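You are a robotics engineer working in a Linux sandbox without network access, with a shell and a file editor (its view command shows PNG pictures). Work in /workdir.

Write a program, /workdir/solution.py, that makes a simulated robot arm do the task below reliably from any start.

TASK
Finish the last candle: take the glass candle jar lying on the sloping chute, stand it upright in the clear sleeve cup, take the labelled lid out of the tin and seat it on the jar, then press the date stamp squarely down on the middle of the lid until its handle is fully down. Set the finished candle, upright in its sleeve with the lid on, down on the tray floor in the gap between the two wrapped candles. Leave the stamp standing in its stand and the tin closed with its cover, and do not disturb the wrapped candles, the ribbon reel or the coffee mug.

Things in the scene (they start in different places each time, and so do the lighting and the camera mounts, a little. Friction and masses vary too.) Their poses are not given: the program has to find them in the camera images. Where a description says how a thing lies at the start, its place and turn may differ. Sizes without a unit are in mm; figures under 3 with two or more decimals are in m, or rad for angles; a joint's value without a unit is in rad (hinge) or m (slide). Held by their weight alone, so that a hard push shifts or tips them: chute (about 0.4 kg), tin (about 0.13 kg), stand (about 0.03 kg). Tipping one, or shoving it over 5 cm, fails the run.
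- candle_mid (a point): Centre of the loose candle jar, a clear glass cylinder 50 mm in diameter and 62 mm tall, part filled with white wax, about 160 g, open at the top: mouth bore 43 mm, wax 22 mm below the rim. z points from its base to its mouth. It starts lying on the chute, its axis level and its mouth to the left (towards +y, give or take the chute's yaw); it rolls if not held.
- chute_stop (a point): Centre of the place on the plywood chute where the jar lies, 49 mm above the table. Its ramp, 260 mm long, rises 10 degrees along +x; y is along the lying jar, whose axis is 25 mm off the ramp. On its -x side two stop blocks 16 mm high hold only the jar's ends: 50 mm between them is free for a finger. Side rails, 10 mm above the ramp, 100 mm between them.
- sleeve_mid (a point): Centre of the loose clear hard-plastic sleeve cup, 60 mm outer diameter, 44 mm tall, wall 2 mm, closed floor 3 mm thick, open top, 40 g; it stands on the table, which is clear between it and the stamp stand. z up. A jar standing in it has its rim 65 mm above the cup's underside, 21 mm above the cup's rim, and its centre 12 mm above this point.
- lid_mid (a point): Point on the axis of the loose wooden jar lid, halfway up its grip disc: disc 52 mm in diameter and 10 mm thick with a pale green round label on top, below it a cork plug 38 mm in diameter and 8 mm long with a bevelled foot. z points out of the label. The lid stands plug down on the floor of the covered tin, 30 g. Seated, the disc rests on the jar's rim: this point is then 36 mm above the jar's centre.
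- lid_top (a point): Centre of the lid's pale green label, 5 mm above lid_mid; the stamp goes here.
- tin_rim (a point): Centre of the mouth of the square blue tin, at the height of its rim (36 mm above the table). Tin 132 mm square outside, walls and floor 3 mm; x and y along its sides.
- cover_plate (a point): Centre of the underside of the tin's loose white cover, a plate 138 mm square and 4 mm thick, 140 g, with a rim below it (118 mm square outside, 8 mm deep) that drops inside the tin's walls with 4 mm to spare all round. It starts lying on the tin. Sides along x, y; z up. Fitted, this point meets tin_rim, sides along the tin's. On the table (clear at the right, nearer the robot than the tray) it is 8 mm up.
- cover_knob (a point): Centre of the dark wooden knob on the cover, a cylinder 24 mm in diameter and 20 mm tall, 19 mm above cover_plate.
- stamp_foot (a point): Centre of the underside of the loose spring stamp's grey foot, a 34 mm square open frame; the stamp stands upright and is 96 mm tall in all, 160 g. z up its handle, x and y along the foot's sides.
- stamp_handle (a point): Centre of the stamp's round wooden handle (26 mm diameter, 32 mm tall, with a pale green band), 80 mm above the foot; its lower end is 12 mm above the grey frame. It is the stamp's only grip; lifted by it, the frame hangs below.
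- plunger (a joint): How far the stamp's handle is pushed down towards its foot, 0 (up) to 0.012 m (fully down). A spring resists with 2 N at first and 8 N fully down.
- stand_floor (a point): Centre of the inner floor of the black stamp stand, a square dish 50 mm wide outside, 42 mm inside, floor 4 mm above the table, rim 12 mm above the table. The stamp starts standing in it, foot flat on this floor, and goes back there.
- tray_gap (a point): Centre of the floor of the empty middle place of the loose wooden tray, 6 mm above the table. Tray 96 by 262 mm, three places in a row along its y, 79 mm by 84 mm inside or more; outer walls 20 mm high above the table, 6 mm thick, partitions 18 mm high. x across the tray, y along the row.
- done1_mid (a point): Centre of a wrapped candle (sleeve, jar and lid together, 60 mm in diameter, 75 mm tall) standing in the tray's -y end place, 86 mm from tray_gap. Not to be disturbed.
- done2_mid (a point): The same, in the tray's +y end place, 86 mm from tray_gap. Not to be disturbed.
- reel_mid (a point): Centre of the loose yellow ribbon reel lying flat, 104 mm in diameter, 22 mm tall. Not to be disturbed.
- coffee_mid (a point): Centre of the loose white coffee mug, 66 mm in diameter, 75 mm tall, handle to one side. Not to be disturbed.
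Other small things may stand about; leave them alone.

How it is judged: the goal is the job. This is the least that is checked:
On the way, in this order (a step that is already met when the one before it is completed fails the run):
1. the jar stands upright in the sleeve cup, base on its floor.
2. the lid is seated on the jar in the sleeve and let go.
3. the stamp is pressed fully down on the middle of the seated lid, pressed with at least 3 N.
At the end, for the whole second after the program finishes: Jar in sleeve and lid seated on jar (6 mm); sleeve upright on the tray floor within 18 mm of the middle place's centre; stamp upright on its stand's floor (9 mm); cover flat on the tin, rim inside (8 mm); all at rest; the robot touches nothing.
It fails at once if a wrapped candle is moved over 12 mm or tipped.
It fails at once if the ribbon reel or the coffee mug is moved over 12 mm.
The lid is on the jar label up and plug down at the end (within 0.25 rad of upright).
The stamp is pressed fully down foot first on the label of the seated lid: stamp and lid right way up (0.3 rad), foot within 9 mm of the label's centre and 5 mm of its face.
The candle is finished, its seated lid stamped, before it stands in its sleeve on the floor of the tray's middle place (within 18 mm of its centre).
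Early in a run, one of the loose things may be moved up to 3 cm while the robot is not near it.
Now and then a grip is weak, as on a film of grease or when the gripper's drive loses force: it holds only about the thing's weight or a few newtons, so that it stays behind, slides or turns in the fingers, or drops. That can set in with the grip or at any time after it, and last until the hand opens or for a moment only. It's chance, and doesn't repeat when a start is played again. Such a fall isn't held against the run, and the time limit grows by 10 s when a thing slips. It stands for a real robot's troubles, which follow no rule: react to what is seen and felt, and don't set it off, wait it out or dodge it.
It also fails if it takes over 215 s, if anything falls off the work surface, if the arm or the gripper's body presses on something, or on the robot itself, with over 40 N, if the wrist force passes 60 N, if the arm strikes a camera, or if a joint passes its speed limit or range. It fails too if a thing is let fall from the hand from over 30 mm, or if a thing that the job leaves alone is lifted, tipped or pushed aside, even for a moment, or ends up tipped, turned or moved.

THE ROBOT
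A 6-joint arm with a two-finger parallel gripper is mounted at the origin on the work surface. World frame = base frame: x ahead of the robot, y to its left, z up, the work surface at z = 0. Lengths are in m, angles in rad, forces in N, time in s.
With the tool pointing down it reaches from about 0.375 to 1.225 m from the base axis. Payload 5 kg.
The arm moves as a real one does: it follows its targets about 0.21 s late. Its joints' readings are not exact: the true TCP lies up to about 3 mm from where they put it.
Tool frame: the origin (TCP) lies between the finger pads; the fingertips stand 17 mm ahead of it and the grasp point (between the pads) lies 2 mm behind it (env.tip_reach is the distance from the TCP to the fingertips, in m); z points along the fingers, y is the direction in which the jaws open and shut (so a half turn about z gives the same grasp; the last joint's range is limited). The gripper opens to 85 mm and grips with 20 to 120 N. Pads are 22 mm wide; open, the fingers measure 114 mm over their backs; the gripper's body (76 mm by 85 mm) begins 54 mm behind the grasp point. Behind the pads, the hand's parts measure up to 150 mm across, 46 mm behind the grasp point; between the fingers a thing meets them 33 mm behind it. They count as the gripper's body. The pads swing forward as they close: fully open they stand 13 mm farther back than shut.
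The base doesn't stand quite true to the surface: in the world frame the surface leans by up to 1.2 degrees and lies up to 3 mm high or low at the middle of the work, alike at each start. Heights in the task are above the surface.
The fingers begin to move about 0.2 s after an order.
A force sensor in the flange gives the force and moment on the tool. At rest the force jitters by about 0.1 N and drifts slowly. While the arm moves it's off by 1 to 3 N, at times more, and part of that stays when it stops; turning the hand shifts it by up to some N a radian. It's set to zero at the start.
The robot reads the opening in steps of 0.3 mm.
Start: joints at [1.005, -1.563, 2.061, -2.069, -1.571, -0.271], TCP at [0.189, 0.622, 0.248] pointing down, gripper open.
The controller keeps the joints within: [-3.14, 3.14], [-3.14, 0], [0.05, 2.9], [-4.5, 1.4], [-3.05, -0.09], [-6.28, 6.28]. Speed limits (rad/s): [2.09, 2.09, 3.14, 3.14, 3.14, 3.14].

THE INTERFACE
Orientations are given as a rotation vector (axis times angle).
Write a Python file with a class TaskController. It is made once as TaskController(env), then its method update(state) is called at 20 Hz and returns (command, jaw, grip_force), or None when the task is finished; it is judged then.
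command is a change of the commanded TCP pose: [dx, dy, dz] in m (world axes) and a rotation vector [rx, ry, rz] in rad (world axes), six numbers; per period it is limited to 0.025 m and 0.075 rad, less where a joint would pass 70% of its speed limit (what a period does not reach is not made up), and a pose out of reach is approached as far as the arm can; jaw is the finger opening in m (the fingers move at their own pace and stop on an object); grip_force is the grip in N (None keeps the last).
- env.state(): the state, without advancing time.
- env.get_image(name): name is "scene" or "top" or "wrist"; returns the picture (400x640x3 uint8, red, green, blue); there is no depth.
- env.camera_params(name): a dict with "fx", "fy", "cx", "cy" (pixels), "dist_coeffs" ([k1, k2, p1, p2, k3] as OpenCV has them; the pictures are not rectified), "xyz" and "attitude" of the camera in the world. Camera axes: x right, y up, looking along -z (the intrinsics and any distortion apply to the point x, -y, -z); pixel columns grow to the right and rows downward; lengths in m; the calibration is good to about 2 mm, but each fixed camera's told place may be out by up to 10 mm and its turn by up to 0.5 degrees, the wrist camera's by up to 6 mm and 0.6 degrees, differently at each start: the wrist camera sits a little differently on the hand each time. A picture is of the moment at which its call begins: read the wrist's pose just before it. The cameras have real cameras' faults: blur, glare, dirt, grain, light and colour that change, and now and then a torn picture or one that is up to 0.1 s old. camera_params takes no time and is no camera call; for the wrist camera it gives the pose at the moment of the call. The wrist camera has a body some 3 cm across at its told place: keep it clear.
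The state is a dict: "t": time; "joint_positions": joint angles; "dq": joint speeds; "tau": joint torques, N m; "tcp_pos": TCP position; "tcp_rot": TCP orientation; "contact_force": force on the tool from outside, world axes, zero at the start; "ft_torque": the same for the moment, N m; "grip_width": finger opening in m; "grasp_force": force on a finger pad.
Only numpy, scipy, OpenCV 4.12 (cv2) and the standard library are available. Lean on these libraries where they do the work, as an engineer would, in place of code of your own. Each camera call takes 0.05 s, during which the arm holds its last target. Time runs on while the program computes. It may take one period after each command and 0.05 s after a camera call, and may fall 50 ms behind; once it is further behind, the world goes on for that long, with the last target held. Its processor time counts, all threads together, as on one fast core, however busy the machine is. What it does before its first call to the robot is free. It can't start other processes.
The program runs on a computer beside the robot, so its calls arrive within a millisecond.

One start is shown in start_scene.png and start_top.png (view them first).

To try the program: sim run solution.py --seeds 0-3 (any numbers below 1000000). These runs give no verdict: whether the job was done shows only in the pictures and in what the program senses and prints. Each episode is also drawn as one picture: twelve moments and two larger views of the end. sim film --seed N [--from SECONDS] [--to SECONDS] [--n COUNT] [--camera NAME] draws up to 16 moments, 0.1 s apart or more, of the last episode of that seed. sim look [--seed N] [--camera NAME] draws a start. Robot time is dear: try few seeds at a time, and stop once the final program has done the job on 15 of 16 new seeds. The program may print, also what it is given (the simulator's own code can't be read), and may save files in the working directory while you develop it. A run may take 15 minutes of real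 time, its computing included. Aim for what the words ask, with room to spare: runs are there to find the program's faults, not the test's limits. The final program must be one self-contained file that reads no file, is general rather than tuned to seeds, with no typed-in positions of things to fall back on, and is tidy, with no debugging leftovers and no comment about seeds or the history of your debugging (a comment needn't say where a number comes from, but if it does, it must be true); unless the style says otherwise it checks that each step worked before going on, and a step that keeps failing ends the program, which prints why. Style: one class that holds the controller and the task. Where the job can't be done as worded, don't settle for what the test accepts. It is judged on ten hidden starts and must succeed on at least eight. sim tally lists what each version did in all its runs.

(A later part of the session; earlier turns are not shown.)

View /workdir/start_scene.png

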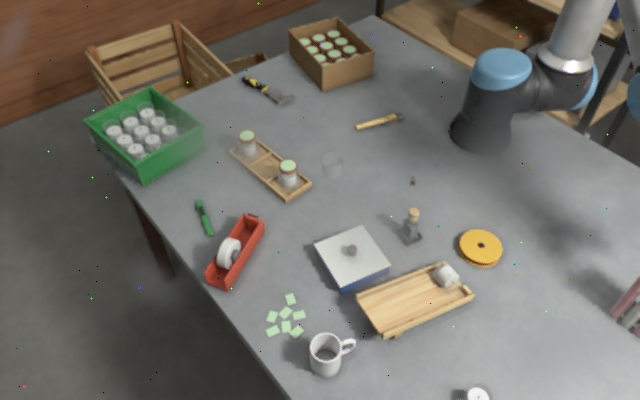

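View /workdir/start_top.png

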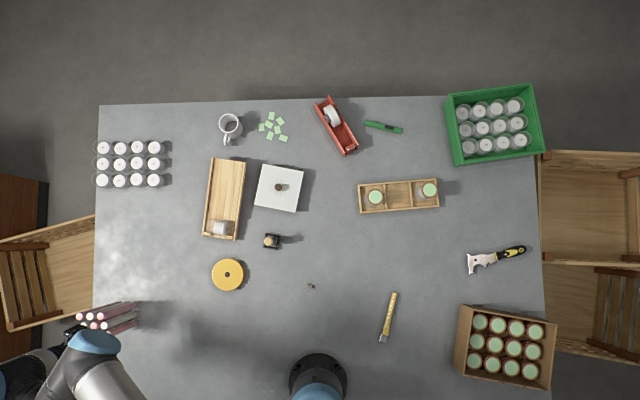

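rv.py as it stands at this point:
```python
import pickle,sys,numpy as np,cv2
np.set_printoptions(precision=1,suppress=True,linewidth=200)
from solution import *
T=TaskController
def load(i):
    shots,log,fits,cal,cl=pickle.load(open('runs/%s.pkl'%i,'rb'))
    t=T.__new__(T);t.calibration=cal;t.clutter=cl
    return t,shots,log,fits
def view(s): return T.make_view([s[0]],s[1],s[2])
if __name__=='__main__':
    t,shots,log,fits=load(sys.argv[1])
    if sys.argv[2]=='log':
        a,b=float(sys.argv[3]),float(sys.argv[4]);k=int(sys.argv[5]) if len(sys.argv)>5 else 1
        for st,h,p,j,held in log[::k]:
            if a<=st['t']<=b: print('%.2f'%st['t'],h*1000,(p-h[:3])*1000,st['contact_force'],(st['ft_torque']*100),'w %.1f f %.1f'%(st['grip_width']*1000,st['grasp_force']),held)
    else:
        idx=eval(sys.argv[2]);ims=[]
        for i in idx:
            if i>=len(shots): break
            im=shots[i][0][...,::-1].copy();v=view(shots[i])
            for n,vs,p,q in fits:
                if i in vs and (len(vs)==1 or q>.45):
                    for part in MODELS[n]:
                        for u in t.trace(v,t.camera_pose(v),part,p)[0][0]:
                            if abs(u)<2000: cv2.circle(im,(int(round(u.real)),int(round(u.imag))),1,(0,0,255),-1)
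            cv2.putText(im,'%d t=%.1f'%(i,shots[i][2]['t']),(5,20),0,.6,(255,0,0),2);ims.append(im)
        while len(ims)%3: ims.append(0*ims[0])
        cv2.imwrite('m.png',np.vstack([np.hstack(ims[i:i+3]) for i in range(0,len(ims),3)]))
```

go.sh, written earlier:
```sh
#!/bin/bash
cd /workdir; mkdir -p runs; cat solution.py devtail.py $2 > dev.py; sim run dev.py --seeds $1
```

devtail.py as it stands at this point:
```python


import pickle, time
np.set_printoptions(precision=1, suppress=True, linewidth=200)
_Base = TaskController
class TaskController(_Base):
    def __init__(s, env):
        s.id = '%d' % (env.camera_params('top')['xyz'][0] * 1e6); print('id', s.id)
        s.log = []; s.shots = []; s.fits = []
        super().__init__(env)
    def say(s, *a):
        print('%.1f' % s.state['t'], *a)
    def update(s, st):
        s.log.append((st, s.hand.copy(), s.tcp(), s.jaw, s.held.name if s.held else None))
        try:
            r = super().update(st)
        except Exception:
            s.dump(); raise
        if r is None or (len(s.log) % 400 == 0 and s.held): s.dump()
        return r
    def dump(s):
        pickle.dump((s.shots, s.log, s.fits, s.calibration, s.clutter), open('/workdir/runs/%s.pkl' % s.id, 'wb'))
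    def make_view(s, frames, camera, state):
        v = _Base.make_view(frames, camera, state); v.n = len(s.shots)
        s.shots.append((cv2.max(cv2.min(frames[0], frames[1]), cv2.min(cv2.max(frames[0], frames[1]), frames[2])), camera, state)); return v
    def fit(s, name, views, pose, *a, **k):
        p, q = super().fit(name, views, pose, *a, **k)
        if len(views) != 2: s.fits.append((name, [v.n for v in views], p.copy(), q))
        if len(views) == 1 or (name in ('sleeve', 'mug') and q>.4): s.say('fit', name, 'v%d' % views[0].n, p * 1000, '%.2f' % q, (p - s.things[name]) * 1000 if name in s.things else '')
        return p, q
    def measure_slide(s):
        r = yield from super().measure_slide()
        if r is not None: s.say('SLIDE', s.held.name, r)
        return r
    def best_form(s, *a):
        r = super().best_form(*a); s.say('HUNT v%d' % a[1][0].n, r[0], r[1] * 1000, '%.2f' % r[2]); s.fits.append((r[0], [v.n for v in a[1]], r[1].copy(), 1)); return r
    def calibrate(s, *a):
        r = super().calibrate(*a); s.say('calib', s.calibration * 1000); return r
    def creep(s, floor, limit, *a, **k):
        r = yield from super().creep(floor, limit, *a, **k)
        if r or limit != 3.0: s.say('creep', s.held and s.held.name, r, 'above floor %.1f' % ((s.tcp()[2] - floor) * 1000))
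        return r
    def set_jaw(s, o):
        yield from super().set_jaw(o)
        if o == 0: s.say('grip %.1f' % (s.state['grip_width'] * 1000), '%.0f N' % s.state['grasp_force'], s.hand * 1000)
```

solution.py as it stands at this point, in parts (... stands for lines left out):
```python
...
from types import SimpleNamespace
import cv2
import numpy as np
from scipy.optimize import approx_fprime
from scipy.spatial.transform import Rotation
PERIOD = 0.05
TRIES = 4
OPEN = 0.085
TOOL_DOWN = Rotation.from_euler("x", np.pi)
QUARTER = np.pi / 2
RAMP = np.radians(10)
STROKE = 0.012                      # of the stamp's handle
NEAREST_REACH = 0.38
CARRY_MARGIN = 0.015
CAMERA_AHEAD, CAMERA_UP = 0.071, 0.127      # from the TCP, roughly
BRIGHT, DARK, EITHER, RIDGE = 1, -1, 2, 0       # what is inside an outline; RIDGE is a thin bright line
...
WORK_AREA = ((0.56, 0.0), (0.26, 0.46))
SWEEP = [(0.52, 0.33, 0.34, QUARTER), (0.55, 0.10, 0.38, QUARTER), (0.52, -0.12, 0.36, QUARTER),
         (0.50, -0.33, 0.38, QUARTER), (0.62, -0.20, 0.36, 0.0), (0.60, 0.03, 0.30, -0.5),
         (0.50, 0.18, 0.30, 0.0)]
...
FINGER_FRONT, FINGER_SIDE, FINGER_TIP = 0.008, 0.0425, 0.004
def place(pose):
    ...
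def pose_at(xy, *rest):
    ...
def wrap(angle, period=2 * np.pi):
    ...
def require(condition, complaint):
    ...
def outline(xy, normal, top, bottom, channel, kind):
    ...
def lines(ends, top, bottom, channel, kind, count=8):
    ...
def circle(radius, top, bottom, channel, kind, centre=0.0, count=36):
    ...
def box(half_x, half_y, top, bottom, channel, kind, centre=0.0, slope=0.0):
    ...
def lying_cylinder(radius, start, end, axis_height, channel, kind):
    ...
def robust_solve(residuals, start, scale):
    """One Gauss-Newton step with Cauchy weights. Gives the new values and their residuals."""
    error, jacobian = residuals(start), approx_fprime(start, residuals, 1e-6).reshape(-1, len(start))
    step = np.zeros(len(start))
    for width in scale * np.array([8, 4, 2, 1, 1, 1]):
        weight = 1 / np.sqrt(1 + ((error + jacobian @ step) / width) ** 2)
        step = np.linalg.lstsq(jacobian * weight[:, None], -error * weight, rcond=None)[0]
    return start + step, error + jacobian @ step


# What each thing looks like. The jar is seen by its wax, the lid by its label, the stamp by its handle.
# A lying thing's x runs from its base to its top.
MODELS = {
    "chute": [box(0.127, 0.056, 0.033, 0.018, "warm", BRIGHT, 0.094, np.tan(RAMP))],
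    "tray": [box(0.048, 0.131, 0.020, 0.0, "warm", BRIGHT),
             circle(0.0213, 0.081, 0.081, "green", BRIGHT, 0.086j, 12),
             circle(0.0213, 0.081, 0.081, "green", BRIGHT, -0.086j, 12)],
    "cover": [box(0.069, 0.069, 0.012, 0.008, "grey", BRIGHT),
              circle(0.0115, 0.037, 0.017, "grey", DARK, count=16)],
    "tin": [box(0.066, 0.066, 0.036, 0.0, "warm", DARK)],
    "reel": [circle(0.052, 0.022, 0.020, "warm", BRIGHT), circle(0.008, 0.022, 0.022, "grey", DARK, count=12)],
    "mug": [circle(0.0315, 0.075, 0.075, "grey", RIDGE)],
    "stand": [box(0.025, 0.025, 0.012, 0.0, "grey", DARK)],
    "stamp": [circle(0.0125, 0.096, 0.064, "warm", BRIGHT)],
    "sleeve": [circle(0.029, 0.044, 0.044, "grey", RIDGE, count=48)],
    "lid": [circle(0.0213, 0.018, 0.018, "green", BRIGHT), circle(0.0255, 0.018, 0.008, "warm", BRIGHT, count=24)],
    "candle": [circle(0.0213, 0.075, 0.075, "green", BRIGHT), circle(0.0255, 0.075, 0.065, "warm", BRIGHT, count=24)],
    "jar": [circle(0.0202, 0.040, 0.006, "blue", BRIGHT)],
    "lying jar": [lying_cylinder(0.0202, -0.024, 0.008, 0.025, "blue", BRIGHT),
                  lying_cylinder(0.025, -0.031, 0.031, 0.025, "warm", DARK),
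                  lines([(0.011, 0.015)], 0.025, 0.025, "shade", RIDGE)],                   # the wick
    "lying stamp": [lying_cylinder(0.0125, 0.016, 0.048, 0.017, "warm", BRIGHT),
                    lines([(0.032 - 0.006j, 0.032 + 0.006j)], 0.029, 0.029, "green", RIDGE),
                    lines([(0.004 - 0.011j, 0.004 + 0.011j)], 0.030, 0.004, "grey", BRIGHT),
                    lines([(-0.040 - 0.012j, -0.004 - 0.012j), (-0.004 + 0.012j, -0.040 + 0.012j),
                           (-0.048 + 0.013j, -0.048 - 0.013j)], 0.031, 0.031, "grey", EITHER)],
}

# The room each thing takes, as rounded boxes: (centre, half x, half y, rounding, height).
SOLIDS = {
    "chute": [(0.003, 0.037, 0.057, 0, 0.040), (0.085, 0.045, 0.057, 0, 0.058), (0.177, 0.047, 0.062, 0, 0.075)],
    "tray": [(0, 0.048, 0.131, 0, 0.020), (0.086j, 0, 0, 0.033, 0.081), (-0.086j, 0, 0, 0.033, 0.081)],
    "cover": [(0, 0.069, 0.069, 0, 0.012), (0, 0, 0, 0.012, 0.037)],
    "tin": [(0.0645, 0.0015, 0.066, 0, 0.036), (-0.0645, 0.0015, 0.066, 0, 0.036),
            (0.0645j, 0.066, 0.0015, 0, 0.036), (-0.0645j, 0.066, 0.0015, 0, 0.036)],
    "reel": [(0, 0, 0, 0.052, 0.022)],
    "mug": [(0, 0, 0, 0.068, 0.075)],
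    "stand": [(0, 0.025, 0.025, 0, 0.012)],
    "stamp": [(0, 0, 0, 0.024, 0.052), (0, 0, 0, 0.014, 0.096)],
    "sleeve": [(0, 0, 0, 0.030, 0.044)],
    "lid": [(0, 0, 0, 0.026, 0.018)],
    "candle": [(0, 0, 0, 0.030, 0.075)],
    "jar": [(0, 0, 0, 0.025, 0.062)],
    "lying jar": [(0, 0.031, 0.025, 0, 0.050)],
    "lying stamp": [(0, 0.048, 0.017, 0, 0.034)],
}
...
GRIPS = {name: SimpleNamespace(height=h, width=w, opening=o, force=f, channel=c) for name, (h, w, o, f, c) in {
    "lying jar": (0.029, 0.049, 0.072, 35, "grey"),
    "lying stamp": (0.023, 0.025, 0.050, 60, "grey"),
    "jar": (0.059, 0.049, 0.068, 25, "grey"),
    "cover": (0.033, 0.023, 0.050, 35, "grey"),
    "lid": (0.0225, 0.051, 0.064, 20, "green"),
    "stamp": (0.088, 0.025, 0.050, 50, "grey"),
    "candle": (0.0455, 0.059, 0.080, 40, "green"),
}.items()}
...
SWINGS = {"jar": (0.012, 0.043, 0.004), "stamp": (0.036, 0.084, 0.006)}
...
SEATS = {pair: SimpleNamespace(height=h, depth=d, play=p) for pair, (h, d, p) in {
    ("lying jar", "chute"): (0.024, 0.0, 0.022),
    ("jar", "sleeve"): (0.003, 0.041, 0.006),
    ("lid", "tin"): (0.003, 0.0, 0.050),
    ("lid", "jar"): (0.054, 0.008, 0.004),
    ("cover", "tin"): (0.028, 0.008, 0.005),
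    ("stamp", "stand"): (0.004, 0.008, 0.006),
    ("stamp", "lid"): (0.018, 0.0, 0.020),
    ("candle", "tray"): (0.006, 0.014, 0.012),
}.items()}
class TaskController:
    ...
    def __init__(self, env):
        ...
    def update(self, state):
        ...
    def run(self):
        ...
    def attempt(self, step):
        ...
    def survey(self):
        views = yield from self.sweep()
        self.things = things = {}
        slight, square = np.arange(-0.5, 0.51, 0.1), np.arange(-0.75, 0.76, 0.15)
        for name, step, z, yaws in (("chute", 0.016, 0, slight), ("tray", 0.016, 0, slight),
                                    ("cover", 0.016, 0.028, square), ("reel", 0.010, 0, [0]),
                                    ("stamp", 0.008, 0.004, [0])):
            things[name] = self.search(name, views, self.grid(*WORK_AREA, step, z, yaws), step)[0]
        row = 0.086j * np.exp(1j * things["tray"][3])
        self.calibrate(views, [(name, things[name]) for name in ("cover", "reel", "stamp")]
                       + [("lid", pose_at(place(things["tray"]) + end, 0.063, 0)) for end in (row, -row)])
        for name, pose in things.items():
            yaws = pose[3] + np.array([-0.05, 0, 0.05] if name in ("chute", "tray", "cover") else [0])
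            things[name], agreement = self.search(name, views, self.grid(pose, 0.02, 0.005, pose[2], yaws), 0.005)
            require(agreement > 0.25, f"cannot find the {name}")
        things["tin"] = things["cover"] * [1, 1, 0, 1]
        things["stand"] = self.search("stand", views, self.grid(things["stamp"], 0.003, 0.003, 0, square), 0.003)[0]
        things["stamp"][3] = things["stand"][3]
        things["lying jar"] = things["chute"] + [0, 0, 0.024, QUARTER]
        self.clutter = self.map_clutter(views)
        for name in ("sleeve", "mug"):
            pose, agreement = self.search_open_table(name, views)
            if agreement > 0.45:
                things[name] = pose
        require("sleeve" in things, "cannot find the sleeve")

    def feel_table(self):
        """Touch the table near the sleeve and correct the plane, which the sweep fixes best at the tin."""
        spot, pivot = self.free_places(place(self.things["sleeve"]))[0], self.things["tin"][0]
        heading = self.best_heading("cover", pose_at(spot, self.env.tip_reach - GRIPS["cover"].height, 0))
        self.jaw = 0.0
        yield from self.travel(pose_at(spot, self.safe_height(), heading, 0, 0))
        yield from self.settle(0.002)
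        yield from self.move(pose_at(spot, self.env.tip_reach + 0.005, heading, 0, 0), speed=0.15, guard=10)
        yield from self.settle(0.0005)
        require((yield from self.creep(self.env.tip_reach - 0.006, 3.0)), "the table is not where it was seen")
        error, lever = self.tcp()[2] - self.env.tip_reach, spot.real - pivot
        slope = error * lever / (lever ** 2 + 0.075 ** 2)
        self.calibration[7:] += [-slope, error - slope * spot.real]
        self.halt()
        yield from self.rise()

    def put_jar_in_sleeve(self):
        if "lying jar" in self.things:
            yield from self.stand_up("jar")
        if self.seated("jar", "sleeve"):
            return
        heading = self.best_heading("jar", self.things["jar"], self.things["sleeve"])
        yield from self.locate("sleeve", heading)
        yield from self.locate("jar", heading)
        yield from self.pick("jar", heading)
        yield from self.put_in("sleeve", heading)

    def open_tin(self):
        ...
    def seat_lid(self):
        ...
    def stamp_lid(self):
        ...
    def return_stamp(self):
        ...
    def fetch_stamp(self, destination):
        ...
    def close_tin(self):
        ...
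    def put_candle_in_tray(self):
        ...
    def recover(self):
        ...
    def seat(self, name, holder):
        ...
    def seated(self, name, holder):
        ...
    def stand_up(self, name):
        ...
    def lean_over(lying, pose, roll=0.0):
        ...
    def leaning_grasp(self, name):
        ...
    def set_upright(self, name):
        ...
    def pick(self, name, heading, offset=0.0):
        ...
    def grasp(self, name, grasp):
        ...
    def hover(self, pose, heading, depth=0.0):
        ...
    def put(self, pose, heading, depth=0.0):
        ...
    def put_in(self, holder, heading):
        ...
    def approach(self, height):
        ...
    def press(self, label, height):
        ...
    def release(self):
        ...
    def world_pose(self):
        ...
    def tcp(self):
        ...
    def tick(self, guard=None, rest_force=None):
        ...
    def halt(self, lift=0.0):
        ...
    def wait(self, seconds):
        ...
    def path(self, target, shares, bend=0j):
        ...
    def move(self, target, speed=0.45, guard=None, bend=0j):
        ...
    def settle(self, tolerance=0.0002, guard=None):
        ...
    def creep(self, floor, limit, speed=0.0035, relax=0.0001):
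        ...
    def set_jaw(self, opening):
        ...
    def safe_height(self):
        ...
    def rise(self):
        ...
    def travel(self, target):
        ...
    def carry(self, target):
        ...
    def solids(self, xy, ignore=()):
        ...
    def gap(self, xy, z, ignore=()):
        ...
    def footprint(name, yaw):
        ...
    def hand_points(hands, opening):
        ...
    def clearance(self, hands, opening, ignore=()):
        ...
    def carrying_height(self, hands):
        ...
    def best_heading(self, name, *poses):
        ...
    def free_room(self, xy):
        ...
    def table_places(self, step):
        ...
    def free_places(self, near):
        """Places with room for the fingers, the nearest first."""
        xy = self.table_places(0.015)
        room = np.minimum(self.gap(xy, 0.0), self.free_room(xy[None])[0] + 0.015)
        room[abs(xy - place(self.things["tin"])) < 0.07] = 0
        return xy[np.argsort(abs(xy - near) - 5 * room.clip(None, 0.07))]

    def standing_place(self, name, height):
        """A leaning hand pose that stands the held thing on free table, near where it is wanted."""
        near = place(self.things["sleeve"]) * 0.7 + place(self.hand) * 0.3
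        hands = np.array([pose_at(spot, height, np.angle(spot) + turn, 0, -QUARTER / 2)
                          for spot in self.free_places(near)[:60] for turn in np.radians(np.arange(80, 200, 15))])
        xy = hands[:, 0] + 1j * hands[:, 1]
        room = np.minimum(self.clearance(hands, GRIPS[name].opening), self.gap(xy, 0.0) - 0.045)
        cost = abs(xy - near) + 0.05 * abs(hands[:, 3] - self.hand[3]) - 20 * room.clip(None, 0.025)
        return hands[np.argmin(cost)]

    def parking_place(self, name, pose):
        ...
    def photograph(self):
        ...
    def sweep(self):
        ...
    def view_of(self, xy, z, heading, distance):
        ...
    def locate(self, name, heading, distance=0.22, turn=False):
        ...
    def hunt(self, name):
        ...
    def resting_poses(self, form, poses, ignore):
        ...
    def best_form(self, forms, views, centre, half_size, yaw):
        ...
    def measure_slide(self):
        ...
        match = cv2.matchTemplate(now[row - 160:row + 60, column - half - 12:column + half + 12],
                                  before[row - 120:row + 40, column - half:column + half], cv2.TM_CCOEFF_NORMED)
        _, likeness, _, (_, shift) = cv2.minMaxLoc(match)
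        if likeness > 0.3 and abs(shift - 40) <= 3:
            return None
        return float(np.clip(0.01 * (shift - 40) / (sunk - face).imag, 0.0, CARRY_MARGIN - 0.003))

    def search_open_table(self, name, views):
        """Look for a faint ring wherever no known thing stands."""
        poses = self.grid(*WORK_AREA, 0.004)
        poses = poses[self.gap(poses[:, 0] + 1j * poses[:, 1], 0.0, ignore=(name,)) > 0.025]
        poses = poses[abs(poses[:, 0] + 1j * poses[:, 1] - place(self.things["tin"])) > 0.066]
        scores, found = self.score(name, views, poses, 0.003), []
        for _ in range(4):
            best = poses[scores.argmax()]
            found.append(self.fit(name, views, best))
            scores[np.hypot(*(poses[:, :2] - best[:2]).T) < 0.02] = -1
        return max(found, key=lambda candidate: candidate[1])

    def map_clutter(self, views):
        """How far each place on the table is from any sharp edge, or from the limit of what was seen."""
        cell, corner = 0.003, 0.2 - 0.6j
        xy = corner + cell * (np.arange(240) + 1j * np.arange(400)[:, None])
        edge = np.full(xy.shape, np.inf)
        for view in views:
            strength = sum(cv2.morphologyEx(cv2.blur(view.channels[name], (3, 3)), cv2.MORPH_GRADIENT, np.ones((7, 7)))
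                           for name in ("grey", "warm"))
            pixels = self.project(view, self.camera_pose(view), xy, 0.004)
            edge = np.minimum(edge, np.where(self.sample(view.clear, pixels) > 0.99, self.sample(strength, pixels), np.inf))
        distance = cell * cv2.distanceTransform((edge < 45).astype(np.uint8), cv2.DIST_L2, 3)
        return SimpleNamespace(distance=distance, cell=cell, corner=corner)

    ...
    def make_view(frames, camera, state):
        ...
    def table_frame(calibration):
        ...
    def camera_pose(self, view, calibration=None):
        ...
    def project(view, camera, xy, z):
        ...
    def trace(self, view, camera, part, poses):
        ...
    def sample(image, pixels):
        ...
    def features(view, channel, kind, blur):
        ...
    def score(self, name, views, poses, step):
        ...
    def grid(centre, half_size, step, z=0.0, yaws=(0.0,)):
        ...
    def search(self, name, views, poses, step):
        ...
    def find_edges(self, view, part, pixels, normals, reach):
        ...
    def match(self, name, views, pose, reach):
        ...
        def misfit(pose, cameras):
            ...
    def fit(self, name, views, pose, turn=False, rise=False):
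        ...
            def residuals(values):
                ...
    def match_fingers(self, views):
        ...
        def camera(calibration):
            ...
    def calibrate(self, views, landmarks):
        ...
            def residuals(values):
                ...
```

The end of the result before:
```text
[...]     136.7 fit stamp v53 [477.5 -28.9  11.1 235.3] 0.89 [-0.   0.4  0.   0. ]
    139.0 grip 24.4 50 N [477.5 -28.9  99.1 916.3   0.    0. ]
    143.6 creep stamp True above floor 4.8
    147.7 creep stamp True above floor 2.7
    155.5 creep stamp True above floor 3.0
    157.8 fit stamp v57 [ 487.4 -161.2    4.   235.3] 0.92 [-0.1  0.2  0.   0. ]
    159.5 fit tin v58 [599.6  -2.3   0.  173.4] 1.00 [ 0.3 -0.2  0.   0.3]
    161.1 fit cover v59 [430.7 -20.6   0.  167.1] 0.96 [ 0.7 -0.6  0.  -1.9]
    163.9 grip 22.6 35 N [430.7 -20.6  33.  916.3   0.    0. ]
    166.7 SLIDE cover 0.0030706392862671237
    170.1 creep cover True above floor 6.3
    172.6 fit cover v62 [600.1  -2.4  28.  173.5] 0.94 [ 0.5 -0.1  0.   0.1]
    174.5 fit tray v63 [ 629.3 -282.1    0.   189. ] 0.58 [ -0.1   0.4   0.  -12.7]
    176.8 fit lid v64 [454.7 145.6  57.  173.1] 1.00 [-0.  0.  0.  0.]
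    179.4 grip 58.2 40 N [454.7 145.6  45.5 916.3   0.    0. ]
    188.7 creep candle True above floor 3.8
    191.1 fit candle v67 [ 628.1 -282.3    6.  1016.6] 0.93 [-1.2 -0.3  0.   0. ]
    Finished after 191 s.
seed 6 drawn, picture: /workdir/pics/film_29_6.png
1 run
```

```bash
cd /workdir; cp runs/455568.pkl runs/d6.pkl; python3 rv.py d6 [0,1,2,5,6,9,34,60,61]; python3 - <<'E'
from rv import *
t,shots,log,fits=load('d6');vs=[view(s) for s in shots[:7]]
print([(n,p*1000,q) for n,v,p,q in fits if n=='sleeve'][:4])
g=t.grid((.475,.143),.03,.002)
for i,v in enumerate(vs):
    s=t.score('sleeve',[v],g,.002);print(i,s.max(),t.fit('sleeve',[v],g[s.argmax()])[0]*1000,t.fit('sleeve',[v],g[s.argmax()])[1])
s=t.score('sleeve',vs,g,.003);print(s.max(),t.fit('sleeve',vs,g[s.argmax()]))
E
```

View /workdir/m.png

```text
[('sleeve', array([347.1,  20.8,   0. ,   0. ]), np.float64(0.4166666666666667)), ('sleeve', array([ 767.8, -125.5,    0. ,    0. ]), np.float64(0.6923076923076923)), ('sleeve', array([745.4, -76.6,   0. ,   0. ]), np.float64(0.4)), ('sleeve', array([ 435.5, -100.7,    0. ,    0. ]), np.float64(0.3595505617977528))]
0 0.3976783216461193 [455.4 148.4   0.    0. ] 0.8072916666666665
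1 0.4339366177917808 [454.8 147.3   0.    0. ] 0.8541666666666666
2 0.0 [445. 113.   0.   0.] 0.0
3 0.0 [445. 113.   0.   0.] 0.0
4 0.10215158315220035 [500.4 108.1   0.    0. ] 0.26041666666666663
5 0.3709632912800396 [479.1 145.1   0.    0. ] 0.7083333333333334
6 0.43703752683149594 [478.5 144.7   0.    0. ] 0.8958333333333334
0.22373427285144312 (array([0.5, 0.1, 0. , 0. ]), np.float64(0.4947916666666667))
```

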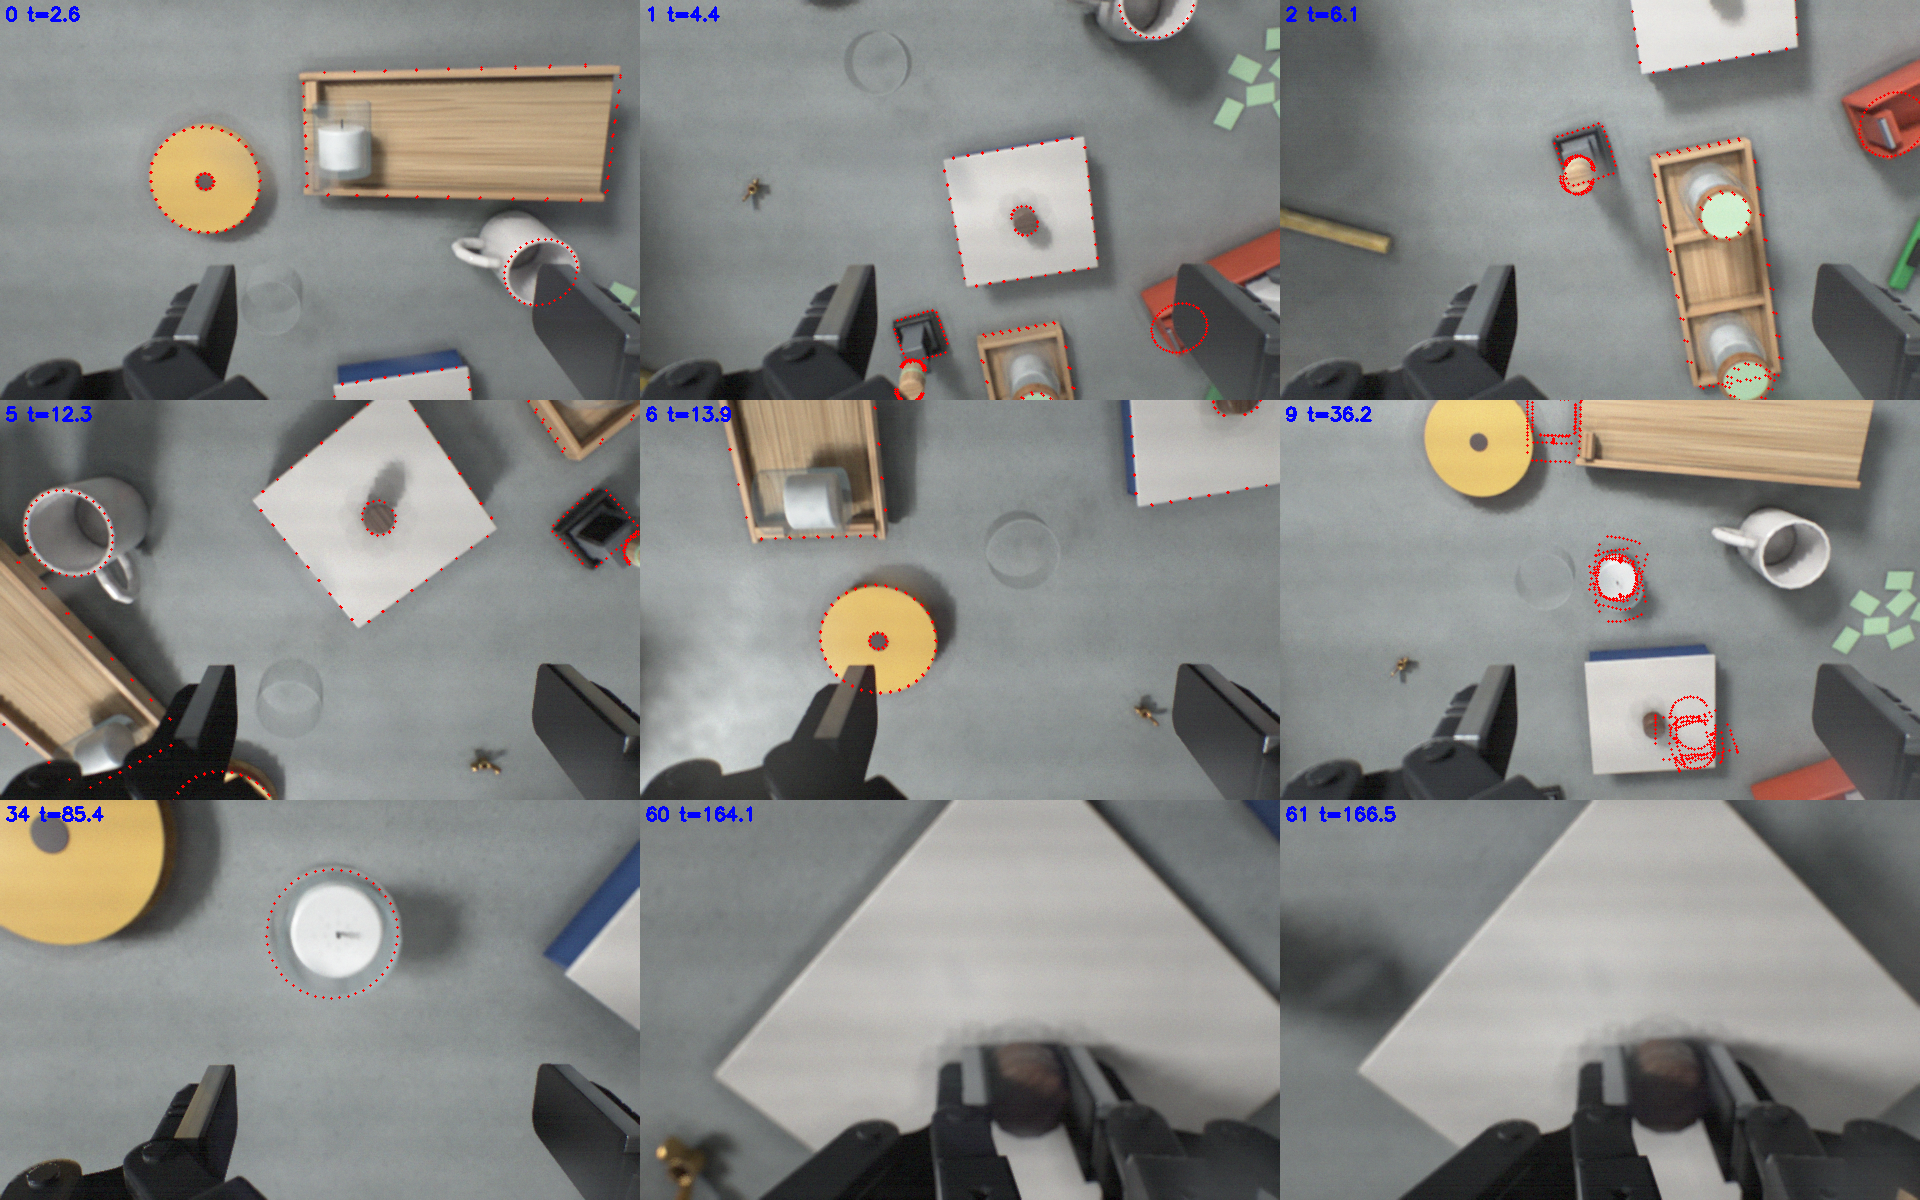

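```bash
cd /workdir; python3 - <<'E'
s=open('solution.py').read()
def between(a,b): return s[s.index(a):s.index(b)]
def rep(a,b):
    global s
    assert s.count(a)>=1,a
    s=s.replace(a,b)
rep(between('        for name in ("sleeve", "mug"):','    def feel_table'),'''        mug, agreement = self.fit("mug", views, self.ring_candidates("mug", views)[0])
        if agreement > 0.55:
            things["mug"] = mug
        for pose in self.ring_candidates("sleeve", views):
            view = yield from self.view_of(place(pose), 0.044, self.hand[3], 0.24)
            things["sleeve"], agreement = self.search("sleeve", [view], self.grid(pose, 0.04, 0.002), 0.002)
            if agreement > 0.55:
                return
        raise RuntimeError("cannot find the sleeve")

''')
rep(between("    def search_open_table(self","    def map_clutter"),'''    def ring_candidates(self, name, views):
        """The likeliest places of a thin ring, away from the known things.

        Each view votes alone, since the thing may have been moved between them.
        """
        poses = self.grid(*WORK_AREA, 0.003)
        poses = poses[self.gap(poses[:, 0] + 1j * poses[:, 1], 0.0) > 0.025]
        xy = poses[:, 0] + 1j * poses[:, 1]
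        votes = sum((self.score(name, [view], poses, 0.003) - 0.15).clip(0) for view in views)
        if name == "sleeve":        # it is too faint to count as clutter
            votes[np.concatenate([self.free_room(row[None])[0] for row in np.array_split(xy, 8)]) < 0.012] *= 0.3
        best = []
        for _ in range(3):
            best.append(poses[votes.argmax()])
            votes[abs(xy - place(best[-1])) < 0.04] = -1
        return best

''')
rep('''        yield from self.locate("jar", heading)
        yield from self.pick("jar", heading)
        yield from self.put_in("sleeve", heading)
''','''        yield from self.locate("jar", heading)
        if not self.seated("jar", "sleeve"):
            yield from self.pick("jar", heading)
            yield from self.put_in("sleeve", heading)
''')
rep("(0.003, 0.037, 0.057, 0, 0.040), (0.085, 0.045, 0.057, 0, 0.058)","(0.010, 0.044, 0.057, 0, 0.042), (0.092, 0.038, 0.057, 0, 0.058)")
rep("abs(hands[:, 3] - self.hand[3]) - 20 * room.clip(None, 0.025)","abs(hands[:, 3] - self.hand[3]) - 20 * room.clip(None, 0.032)")
rep("5 * room.clip(None, 0.07))]","5 * room.clip(None, 0.08))]")
open('solution.py','w').write(s)
s=open('devtail.py').read()
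s=s.replace("        if len(views) != 2: s.fits","        if s.__dict__.get('quiet'): return p, q\n        if len(views) != 2: s.fits").replace("r = super().best_form(*a);","s.quiet = 1; r = super().best_form(*a); s.quiet = 0;")
open('devtail.py','w').write(s)
E
cat > o7.py <<'E'
from rv import *
import time,glob,os
for f in sorted(glob.glob('runs/*.pkl')):
    t,shots,log,fits=load(os.path.basename(f)[:-4]);vs=[view(s) for s in shots[:7]]
    t.things={n:p for n,v,p,q in fits if len(v)==7 and v[0]==0 and n in('tray','cover','reel','chute','stand','stamp')}
    t0=time.process_time();m=t.fit('mug',vs,t.ring_candidates('mug',vs)[0])
    if m[1]>.55: t.things['mug']=m[0]
    c=t.ring_candidates('sleeve',vs);t1=time.process_time()-t0
    print(f,m[0][:2]*1000,'%.2f'%m[1],[(p[:2]*1000,round(float(sum(max(0,t.score('sleeve',[v],p[None],.003)[0]-.15) for v in vs)),2)) for p in c],'%.2f'%t1)
E
python3 o7.py; ./go.sh 7-12 > out.txt; grep -vE 'fit (tin|jar|lid|stand)|grip' out.txt
```

```text
runs/414057.pkl [732.6 176.6] 1.00 [(array([459.,  68.]), 0.65), (array([747.,  26.]), 0.07), (array([ 594., -100.]), 0.07)] 1.45
runs/418095.pkl [749.5 153.2] 1.00 [(array([453., 131.]), 0.72), (array([ 597., -424.]), 0.08), (array([ 468., -163.]), 0.08)] 1.27
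runs/419951.pkl [ 532.4 -135.8] 0.24 [(array([ 537., -148.]), 0.8), (array([ 381., -157.]), 0.08), (array([ 333., -274.]), 0.08)] 1.44
runs/430235.pkl [ 478.5 -104.6] 0.36 [(array([ 471., -112.]), 0.49), (array([ 444., -160.]), 0.11), (array([495., 377.]), 0.1)] 1.76
runs/432918.pkl [727.5 144.4] 1.00 [(array([429., 140.]), 0.98), (array([ 408., -364.]), 0.06), (array([ 495., -175.]), 0.05)] 1.33
runs/440752.pkl [676.2 166.8] 1.00 [(array([429.,  50.]), 0.53), (array([ 585., -109.]), 0.11), (array([375.,  95.]), 0.07)] 1.47
runs/445479.pkl [735.8 165.9] 1.00 [(array([ 468., -154.]), 0.74), (array([648., -94.]), 0.11), (array([402.,  11.]), 0.09)] 1.18
runs/455568.pkl [698.8 200.8] 1.00 [(array([477., 146.]), 0.37), (array([744., -76.]), 0.06), (array([ 387., -187.]), 0.06)] 1.37
runs/d5.pkl [ 478.5 -104.6] 0.36 [(array([ 471., -112.]), 0.49), (array([ 444., -160.]), 0.11), (array([495., 377.]), 0.1)] 1.23
runs/d6.pkl [698.8 200.8] 1.00 [(array([477., 146.]), 0.37), (array([744., -76.]), 0.06), (array([ 387., -187.]), 0.06)] 1.27
seed 7: ran (162.84 s, 2.84 s of it while the program computed)
  peaks (forces smoothed over 0.04 s; joint_speed as a share of its limit): {'wrist_N': 28.27, 'joint_speed': 0.44}
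  printed:
    id 414057
    14.2 calib [  9.1  -3.5   2.8   2.3   2.6   3.4 -15.1 -13.3 -10.3]
    14.2 fit mug v0 [732.7 177.    0.    0. ] 1.00 
    18.2 fit sleeve v7 [459.6  66.7   0.    0. ] 0.90 
    22.5 creep None True above floor 6.1
    25.8 fit chute v8 [549.  360.3   0.  -80.8] 0.73 [-0.6  0.2  0.  -4.1]
    35.9 creep lying jar True above floor 16.0
    38.9 fit sleeve v10 [461.2  65.8   0.    0. ] 0.73 [ 1.6 -0.8  0.   0. ]
    50.1 creep jar True above floor 3.9
    53.8 fit cover v15 [ 616.1   69.6   28.  -114.4] 0.94 [-0.  -0.1  0.   0.1]
    60.1 HUNT v17 cover [ 616.1   69.6   28.  -115.2] 1.00
    63.4 HUNT v18 cover [ 616.2   69.5   27.6 -114.3] 0.98
    64.6 fit cover v20 [ 616.2   69.5   28.  -114.4] 0.98 [-0.  0.  0. -0.]
    74.1 creep cover True above floor 3.5
    87.6 creep lid True above floor 4.3
    91.5 fit stamp v28 [ 450.2 -141.7    4.   336.7] 0.94 [-0.4  0.1  0.   0. ]
    98.4 creep stamp True above floor 5.7
    102.5 creep stamp True above floor 2.6
    109.6 creep stamp True above floor 4.2
    111.9 fit stamp v32 [ 449.9 -141.8    4.   286.8] 0.89 [-0.2 -0.1  0.   0. ]
    116.0 fit cover v34 [ 379.8 -280.1    0.  -113.3] 0.98 [-0.2 -0.1  0.   1. ]
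    122.5 HUNT v36 cover [ 378.4 -280.4    0.  -114.8] 1.00
    125.8 HUNT v37 cover [ 379.5 -280.7   -0.6 -113.7] 0.98
    130.1 fit cover v40 [ 379.4 -280.6    0.  -113.4] 1.00 [-0.1  0.1  0.   0.3]
    141.1 creep cover True above floor 4.7
    143.6 fit cover v43 [ 617.1   68.9   28.  -113.4] 1.00 [ 0.3 -0.5  0.  -0.2]
    145.6 fit tray v44 [ 547.5 -299.5    0.  -283.3] 0.65 [ -0.1   0.6   0.  -34.7]
    159.0 creep candle True above floor 4.0
    161.5 fit candle v48 [  547.9  -299.5     6.  -1182.5] 0.90 [0.4 0.  0.  0. ]
    Finished after 161 s.
seed 8: ran (133.6 s, 2.5 s of it while the program computed)
  peaks (forces smoothed over 0.04 s; joint_speed as a share of its limit): {'wrist_N': 30.41, 'joint_speed': 0.44}
  printed:
    id 452043
    14.2 calib [  4.5  -3.7  -8.4   2.4   0.7   2.9 -14.8 -15.4 -11.6]
    14.2 fit mug v0 [749.1 192.9   0.    0. ] 1.00 
    18.2 fit sleeve v7 [475.6  76.6   0.    0. ] 0.94 
    22.4 creep None True above floor 6.7
    25.9 fit chute v8 [468.8 341.1   0.  109.8] 0.76 [-1.7  0.1  0.  -4.1]
    36.1 creep lying jar True above floor 15.4
    39.1 fit sleeve v10 [476.9  76.    0.    0. ] 0.75 [ 1.3 -0.5  0.   0. ]
    50.0 creep jar True above floor 4.1
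    53.8 fit cover v15 [ 617.3   44.    28.  -125. ] 0.98 [-0.2  0.   0.   0.2]
    61.2 creep cover True above floor 3.8
    74.1 creep lid True above floor 4.1
    78.1 fit stamp v23 [ 418.3 -169.     4.   -72. ] 0.89 [-0.8  0.1  0.   0. ]
    85.2 creep stamp True above floor 5.8
    89.2 creep stamp True above floor 2.6
    96.5 creep stamp True above floor 4.2
    98.8 fit stamp v27 [ 418.  -169.     4.   -89.5] 0.92 [-0.3 -0.   0.   0. ]
    102.3 fit cover v29 [ 610.1 -130.     0.  -125.2] 0.96 [ 0.1 -0.   0.  -0.2]
    111.2 creep cover True above floor 4.4
    113.7 fit cover v32 [ 618.4   44.    28.  -124.6] 0.98 [ 0.1 -0.4  0.   0. ]
    115.8 fit tray v33 [ 583.9 -369.9    0.     4.7] 0.54 [-0.2 -1.   0.   2.2]
    129.8 creep candle True above floor 4.4
    132.2 fit candle v37 [ 584.5 -370.1    6.  -775.3] 0.95 [ 0.6 -0.2  0.   0. ]
    Finished after 132 s.
seed 9: ran (136.92 s, 2.42 s of it while the program computed)
  peaks (forces smoothed over 0.04 s; joint_speed as a share of its limit): {'wrist_N': 22.44, 'joint_speed': 0.68}
  printed:
    id 432992
    14.2 calib [ -3.3  -1.8  -2.3  -2.2   1.    3.8 -14.5 -11.5  -9.2]
    14.2 fit mug v0 [712.3 184.6   0.    0. ] 1.00 
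    18.4 fit sleeve v7 [521.9 -82.3   0.    0. ] 0.96 
    22.7 creep None True above floor 5.7
    26.3 fit chute v8 [586.8 318.1   0.  113.9] 0.69 [ 0.2  0.1  0.  -1.6]
    37.1 creep lying jar True above floor 15.7
    40.1 fit sleeve v10 [522.9 -83.1   0.    0. ] 0.96 [ 1.  -0.9  0.   0. ]
    51.1 creep jar True above floor 4.2
    55.2 fit cover v15 [ 613.5   58.8   28.  -222.1] 0.98 [-0.1  0.   0.  -0. ]
    64.0 creep cover True above floor 3.8
    77.9 creep lid True above floor 4.1
    81.9 fit stamp v23 [482.5  87.7   4.   38.5] 0.94 [-0.1 -0.   0.   0. ]
    89.1 creep stamp True above floor 5.1
    93.2 creep stamp True above floor 2.6
    100.3 creep stamp True above floor 4.2
    102.7 fit stamp v27 [482.6  87.8   4.  -85.3] 0.92 [0.1 0.1 0.  0. ]
    106.3 fit cover v29 [ 450.2 -210.2    0.  -221.1] 1.00 [ 0.2 -0.2  0.   1.1]
    116.8 creep cover True above floor 4.5
    119.4 fit cover v32 [ 614.7   57.3   28.  -221.4] 1.00 [ 0.3 -0.2  0.   0.2]
    121.5 fit tray v33 [ 617.5 -276.4    0.   -19.6] 0.50 [-0.3  1.4  0.  -6.3]
    133.2 creep candle True above floor 4.6
    135.6 fit candle v37 [ 617.9 -276.2    6.  -766.3] 0.93 [0.4 0.2 0.  0. ]
    Finished after 136 s.
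seed 10: ran (160.62 s, 3.48 s of it while the program computed)
  peaks (forces smoothed over 0.04 s; joint_speed as a share of its limit): {'wrist_N': 33.01, 'joint_speed': 0.57}
  printed:
    id 457150
    14.2 calib [  3.    4.7   1.3   3.2  -0.3  -1.6 -13.1 -12.   -9. ]
    19.0 fit sleeve v7 [ 436.8 -179.6    0.     0. ] 0.96 
    23.4 creep None True above floor 5.5
    26.7 fit chute v8 [ 551.8  278.3    0.  -104.4] 0.76 [-0.9 -0.1  0.  -2.4]
    33.6 HUNT v10 lying jar [ 552.8  276.5   24.  1470. ] 0.94
    37.0 HUNT v11 lying jar [ 552.2  276.4   24.4 1474.8] 0.76
    38.3 fit chute v13 [ 551.9  278.2    0.  -103.4] 0.76 [ 0.1 -0.1  0.   1. ]
    48.8 creep lying jar True above floor 15.1
    51.8 fit sleeve v15 [ 438.1 -180.4    0.     0. ] 0.90 [ 1.3 -0.8  0.   0. ]
    62.7 creep jar True above floor 4.4
    66.8 fit cover v20 [570.   70.8  28.  -85.2] 0.98 [ 0.  -0.1  0.  -0.1]
    73.1 HUNT v22 cover [570.4  71.   28.  -85.5] 1.00
    76.4 HUNT v23 cover [570.2  70.8  27.6 -84.5] 0.96
    77.7 fit cover v25 [570.2  70.9  28.  -85.1] 0.98 [ 0.1  0.1  0.  -0.6]
    86.6 creep cover True above floor 4.7
    100.8 creep lid True above floor 4.6
    105.0 fit stamp v33 [446.8 189.1   4.   79.2] 0.92 [-0.4  0.1  0.   0. ]
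    112.7 creep stamp True above floor 5.3
    116.8 creep stamp True above floor 2.6
    124.7 creep stamp True above floor 4.2
    127.0 fit stamp v37 [446.6 189.2   4.   75.6] 0.92 [-0.1  0.1  0.   0. ]
    130.7 fit cover v39 [ 380.  -310.1    0.   -83.8] 0.98 [ 0.  -0.1  0.   1.3]
    141.8 creep cover True above floor 3.5
    144.3 fit cover v42 [570.3  69.8  28.  -83.4] 0.98 [ 0.3 -0.4  0.  -0.1]
    146.3 fit tray v43 [ 548.2 -272.1    0.    34.6] 0.77 [  1.1   0.1   0.  -11.2]
    156.9 creep candle True above floor 4.2
    159.2 fit candle v47 [ 548.3 -272.     6.  -964.5] 0.98 [0.  0.1 0.  0. ]
    Finished after 159 s.
seed 11: ran (147.86 s, 2.41 s of it while the program computed)
  peaks (forces smoothed over 0.04 s; joint_speed as a share of its limit): {'wrist_N': 34.58, 'joint_speed': 0.69}
  printed:
    id 424810
    14.2 calib [  4.6  -7.8  -5.1  -0.7  -1.6  -1.  -15.  -12.4 -10.2]
    14.2 fit mug v0 [702.1 120.    0.    0. ] 1.00 
    18.4 fit sleeve v7 [ 413.9 -145.2    0.     0. ] 0.83 
    22.6 creep None True above floor 6.3
    25.9 fit chute v8 [ 468.4  269.5    0.  -188.4] 0.73 [-1.1  0.1  0.  -3.8]
    37.0 creep lying jar True above floor 15.1
    40.0 fit sleeve v10 [ 415.1 -146.2    0.     0. ] 0.67 [ 1.2 -1.   0.   0. ]
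    47.6 HUNT v13 jar [ 437.4   -8.     0.  1373.3] 0.89
    50.9 HUNT v14 jar [ 437.    -7.7    0.6 1373.3] 0.88
    52.5 fit sleeve v16 [ 415.1 -146.3    0.     0. ] 0.71 [-0.1 -0.1  0.   0. ]
    63.5 creep jar True above floor 3.9
    67.6 fit cover v21 [643.9 -11.3  28.    0.8] 0.98 [-0.1  0.1  0.   0.1]
    75.5 creep cover True above floor 3.8
    89.2 creep lid True above floor 3.6
    93.3 fit stamp v29 [473.2 144.5   4.  364.8] 1.00 [-0.6 -0.1  0.   0. ]
    101.0 creep stamp True above floor 4.7
    105.0 creep stamp True above floor 2.7
    112.6 creep stamp True above floor 4.2
    114.9 fit stamp v33 [473.2 144.5   4.  149.2] 0.94 [ 0. -0.  0.  0.]
    118.3 fit cover v35 [460.5 -10.2   0.    0.3] 0.98 [ 0.5 -0.2  0.  -0.5]
    127.9 creep cover True above floor 4.5
    130.5 fit cover v38 [643.9 -11.4  28.   -0.2] 1.00 [ 0.3 -0.4  0.  -0. ]
    132.4 fit tray v39 [ 575.8 -354.2    0.     5.3] 0.66 [-0.3  0.1  0.   7.8]
    144.0 creep candle True above floor 5.0
    146.5 fit candle v43 [ 575.8 -354.3    6.   791.3] 0.88 [-0. -0.  0.  0.]
    Finished after 146 s.
seed 12: ran (134.73 s, 2.18 s of it while the program computed)
  peaks (forces smoothed over 0.04 s; joint_speed as a share of its limit): {'wrist_N': 23.17, 'joint_speed': 0.58}
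  printed:
    id 437726
    14.2 calib [  4.8   5.5  -3.8  -0.4   3.4   6.5 -14.7 -16.8 -12.4]
    14.2 fit mug v0 [690.6 215.3   0.    0. ] 0.96 
    18.0 fit sleeve v7 [476.  -40.9   0.    0. ] 0.73 
    22.2 creep None True above floor 6.5
    25.4 fit chute v8 [ 563.8  357.8    0.  -176.4] 0.76 [-0.8  0.4  0.  -5.3]
    35.8 creep lying jar True above floor 15.7
    38.8 fit sleeve v10 [476.9 -41.5   0.    0. ] 0.92 [ 0.8 -0.7  0.   0. ]
    49.6 creep jar True above floor 4.7
    53.6 fit cover v15 [667.2  61.6  28.   16.3] 0.96 [-0.   0.1  0.   1.2]
    62.0 creep cover True above floor 4.6
    75.8 creep lid True above floor 4.3
    79.7 fit stamp v23 [527.3 178.6   4.  299.2] 0.78 [-0.3 -0.2  0.   0. ]
    86.8 creep stamp True above floor 5.0
    90.9 creep stamp True above floor 2.7
    98.2 creep stamp True above floor 4.2
    100.5 fit stamp v27 [527.3 178.4   4.  294.4] 0.78 [-0.  -0.2  0.   0. ]
    103.9 fit cover v29 [390.7 129.9   0.   16.8] 0.94 [ 0.7 -0.1  0.   0.5]
    114.4 creep cover True above floor 3.5
    116.9 fit cover v32 [667.6  61.9  28.   17.4] 0.94 [-0.4  0.   0.   1.2]
    118.9 fit tray v33 [ 553.7 -266.7    0.    33.4] 0.58 [-0.2 -0.2  0.  -1.1]
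    131.0 creep candle True above floor 4.4
    133.4 fit candle v37 [ 554.2 -266.2    6.  -605. ] 0.93 [0.4 0.4 0.  0. ]
    Finished after 133 s.
seed 7 drawn, picture: /workdir/pics/film_35_7.png
seed 8 drawn, picture: /workdir/pics/film_35_8.png
seed 9 drawn, picture: /workdir/pics/film_35_9.png
seed 10 drawn, picture: /workdir/pics/film_35_10.png
seed 11 drawn, picture: /workdir/pics/film_35_11.png
seed 12 drawn, picture: /workdir/pics/film_35_12.png
6 run
```

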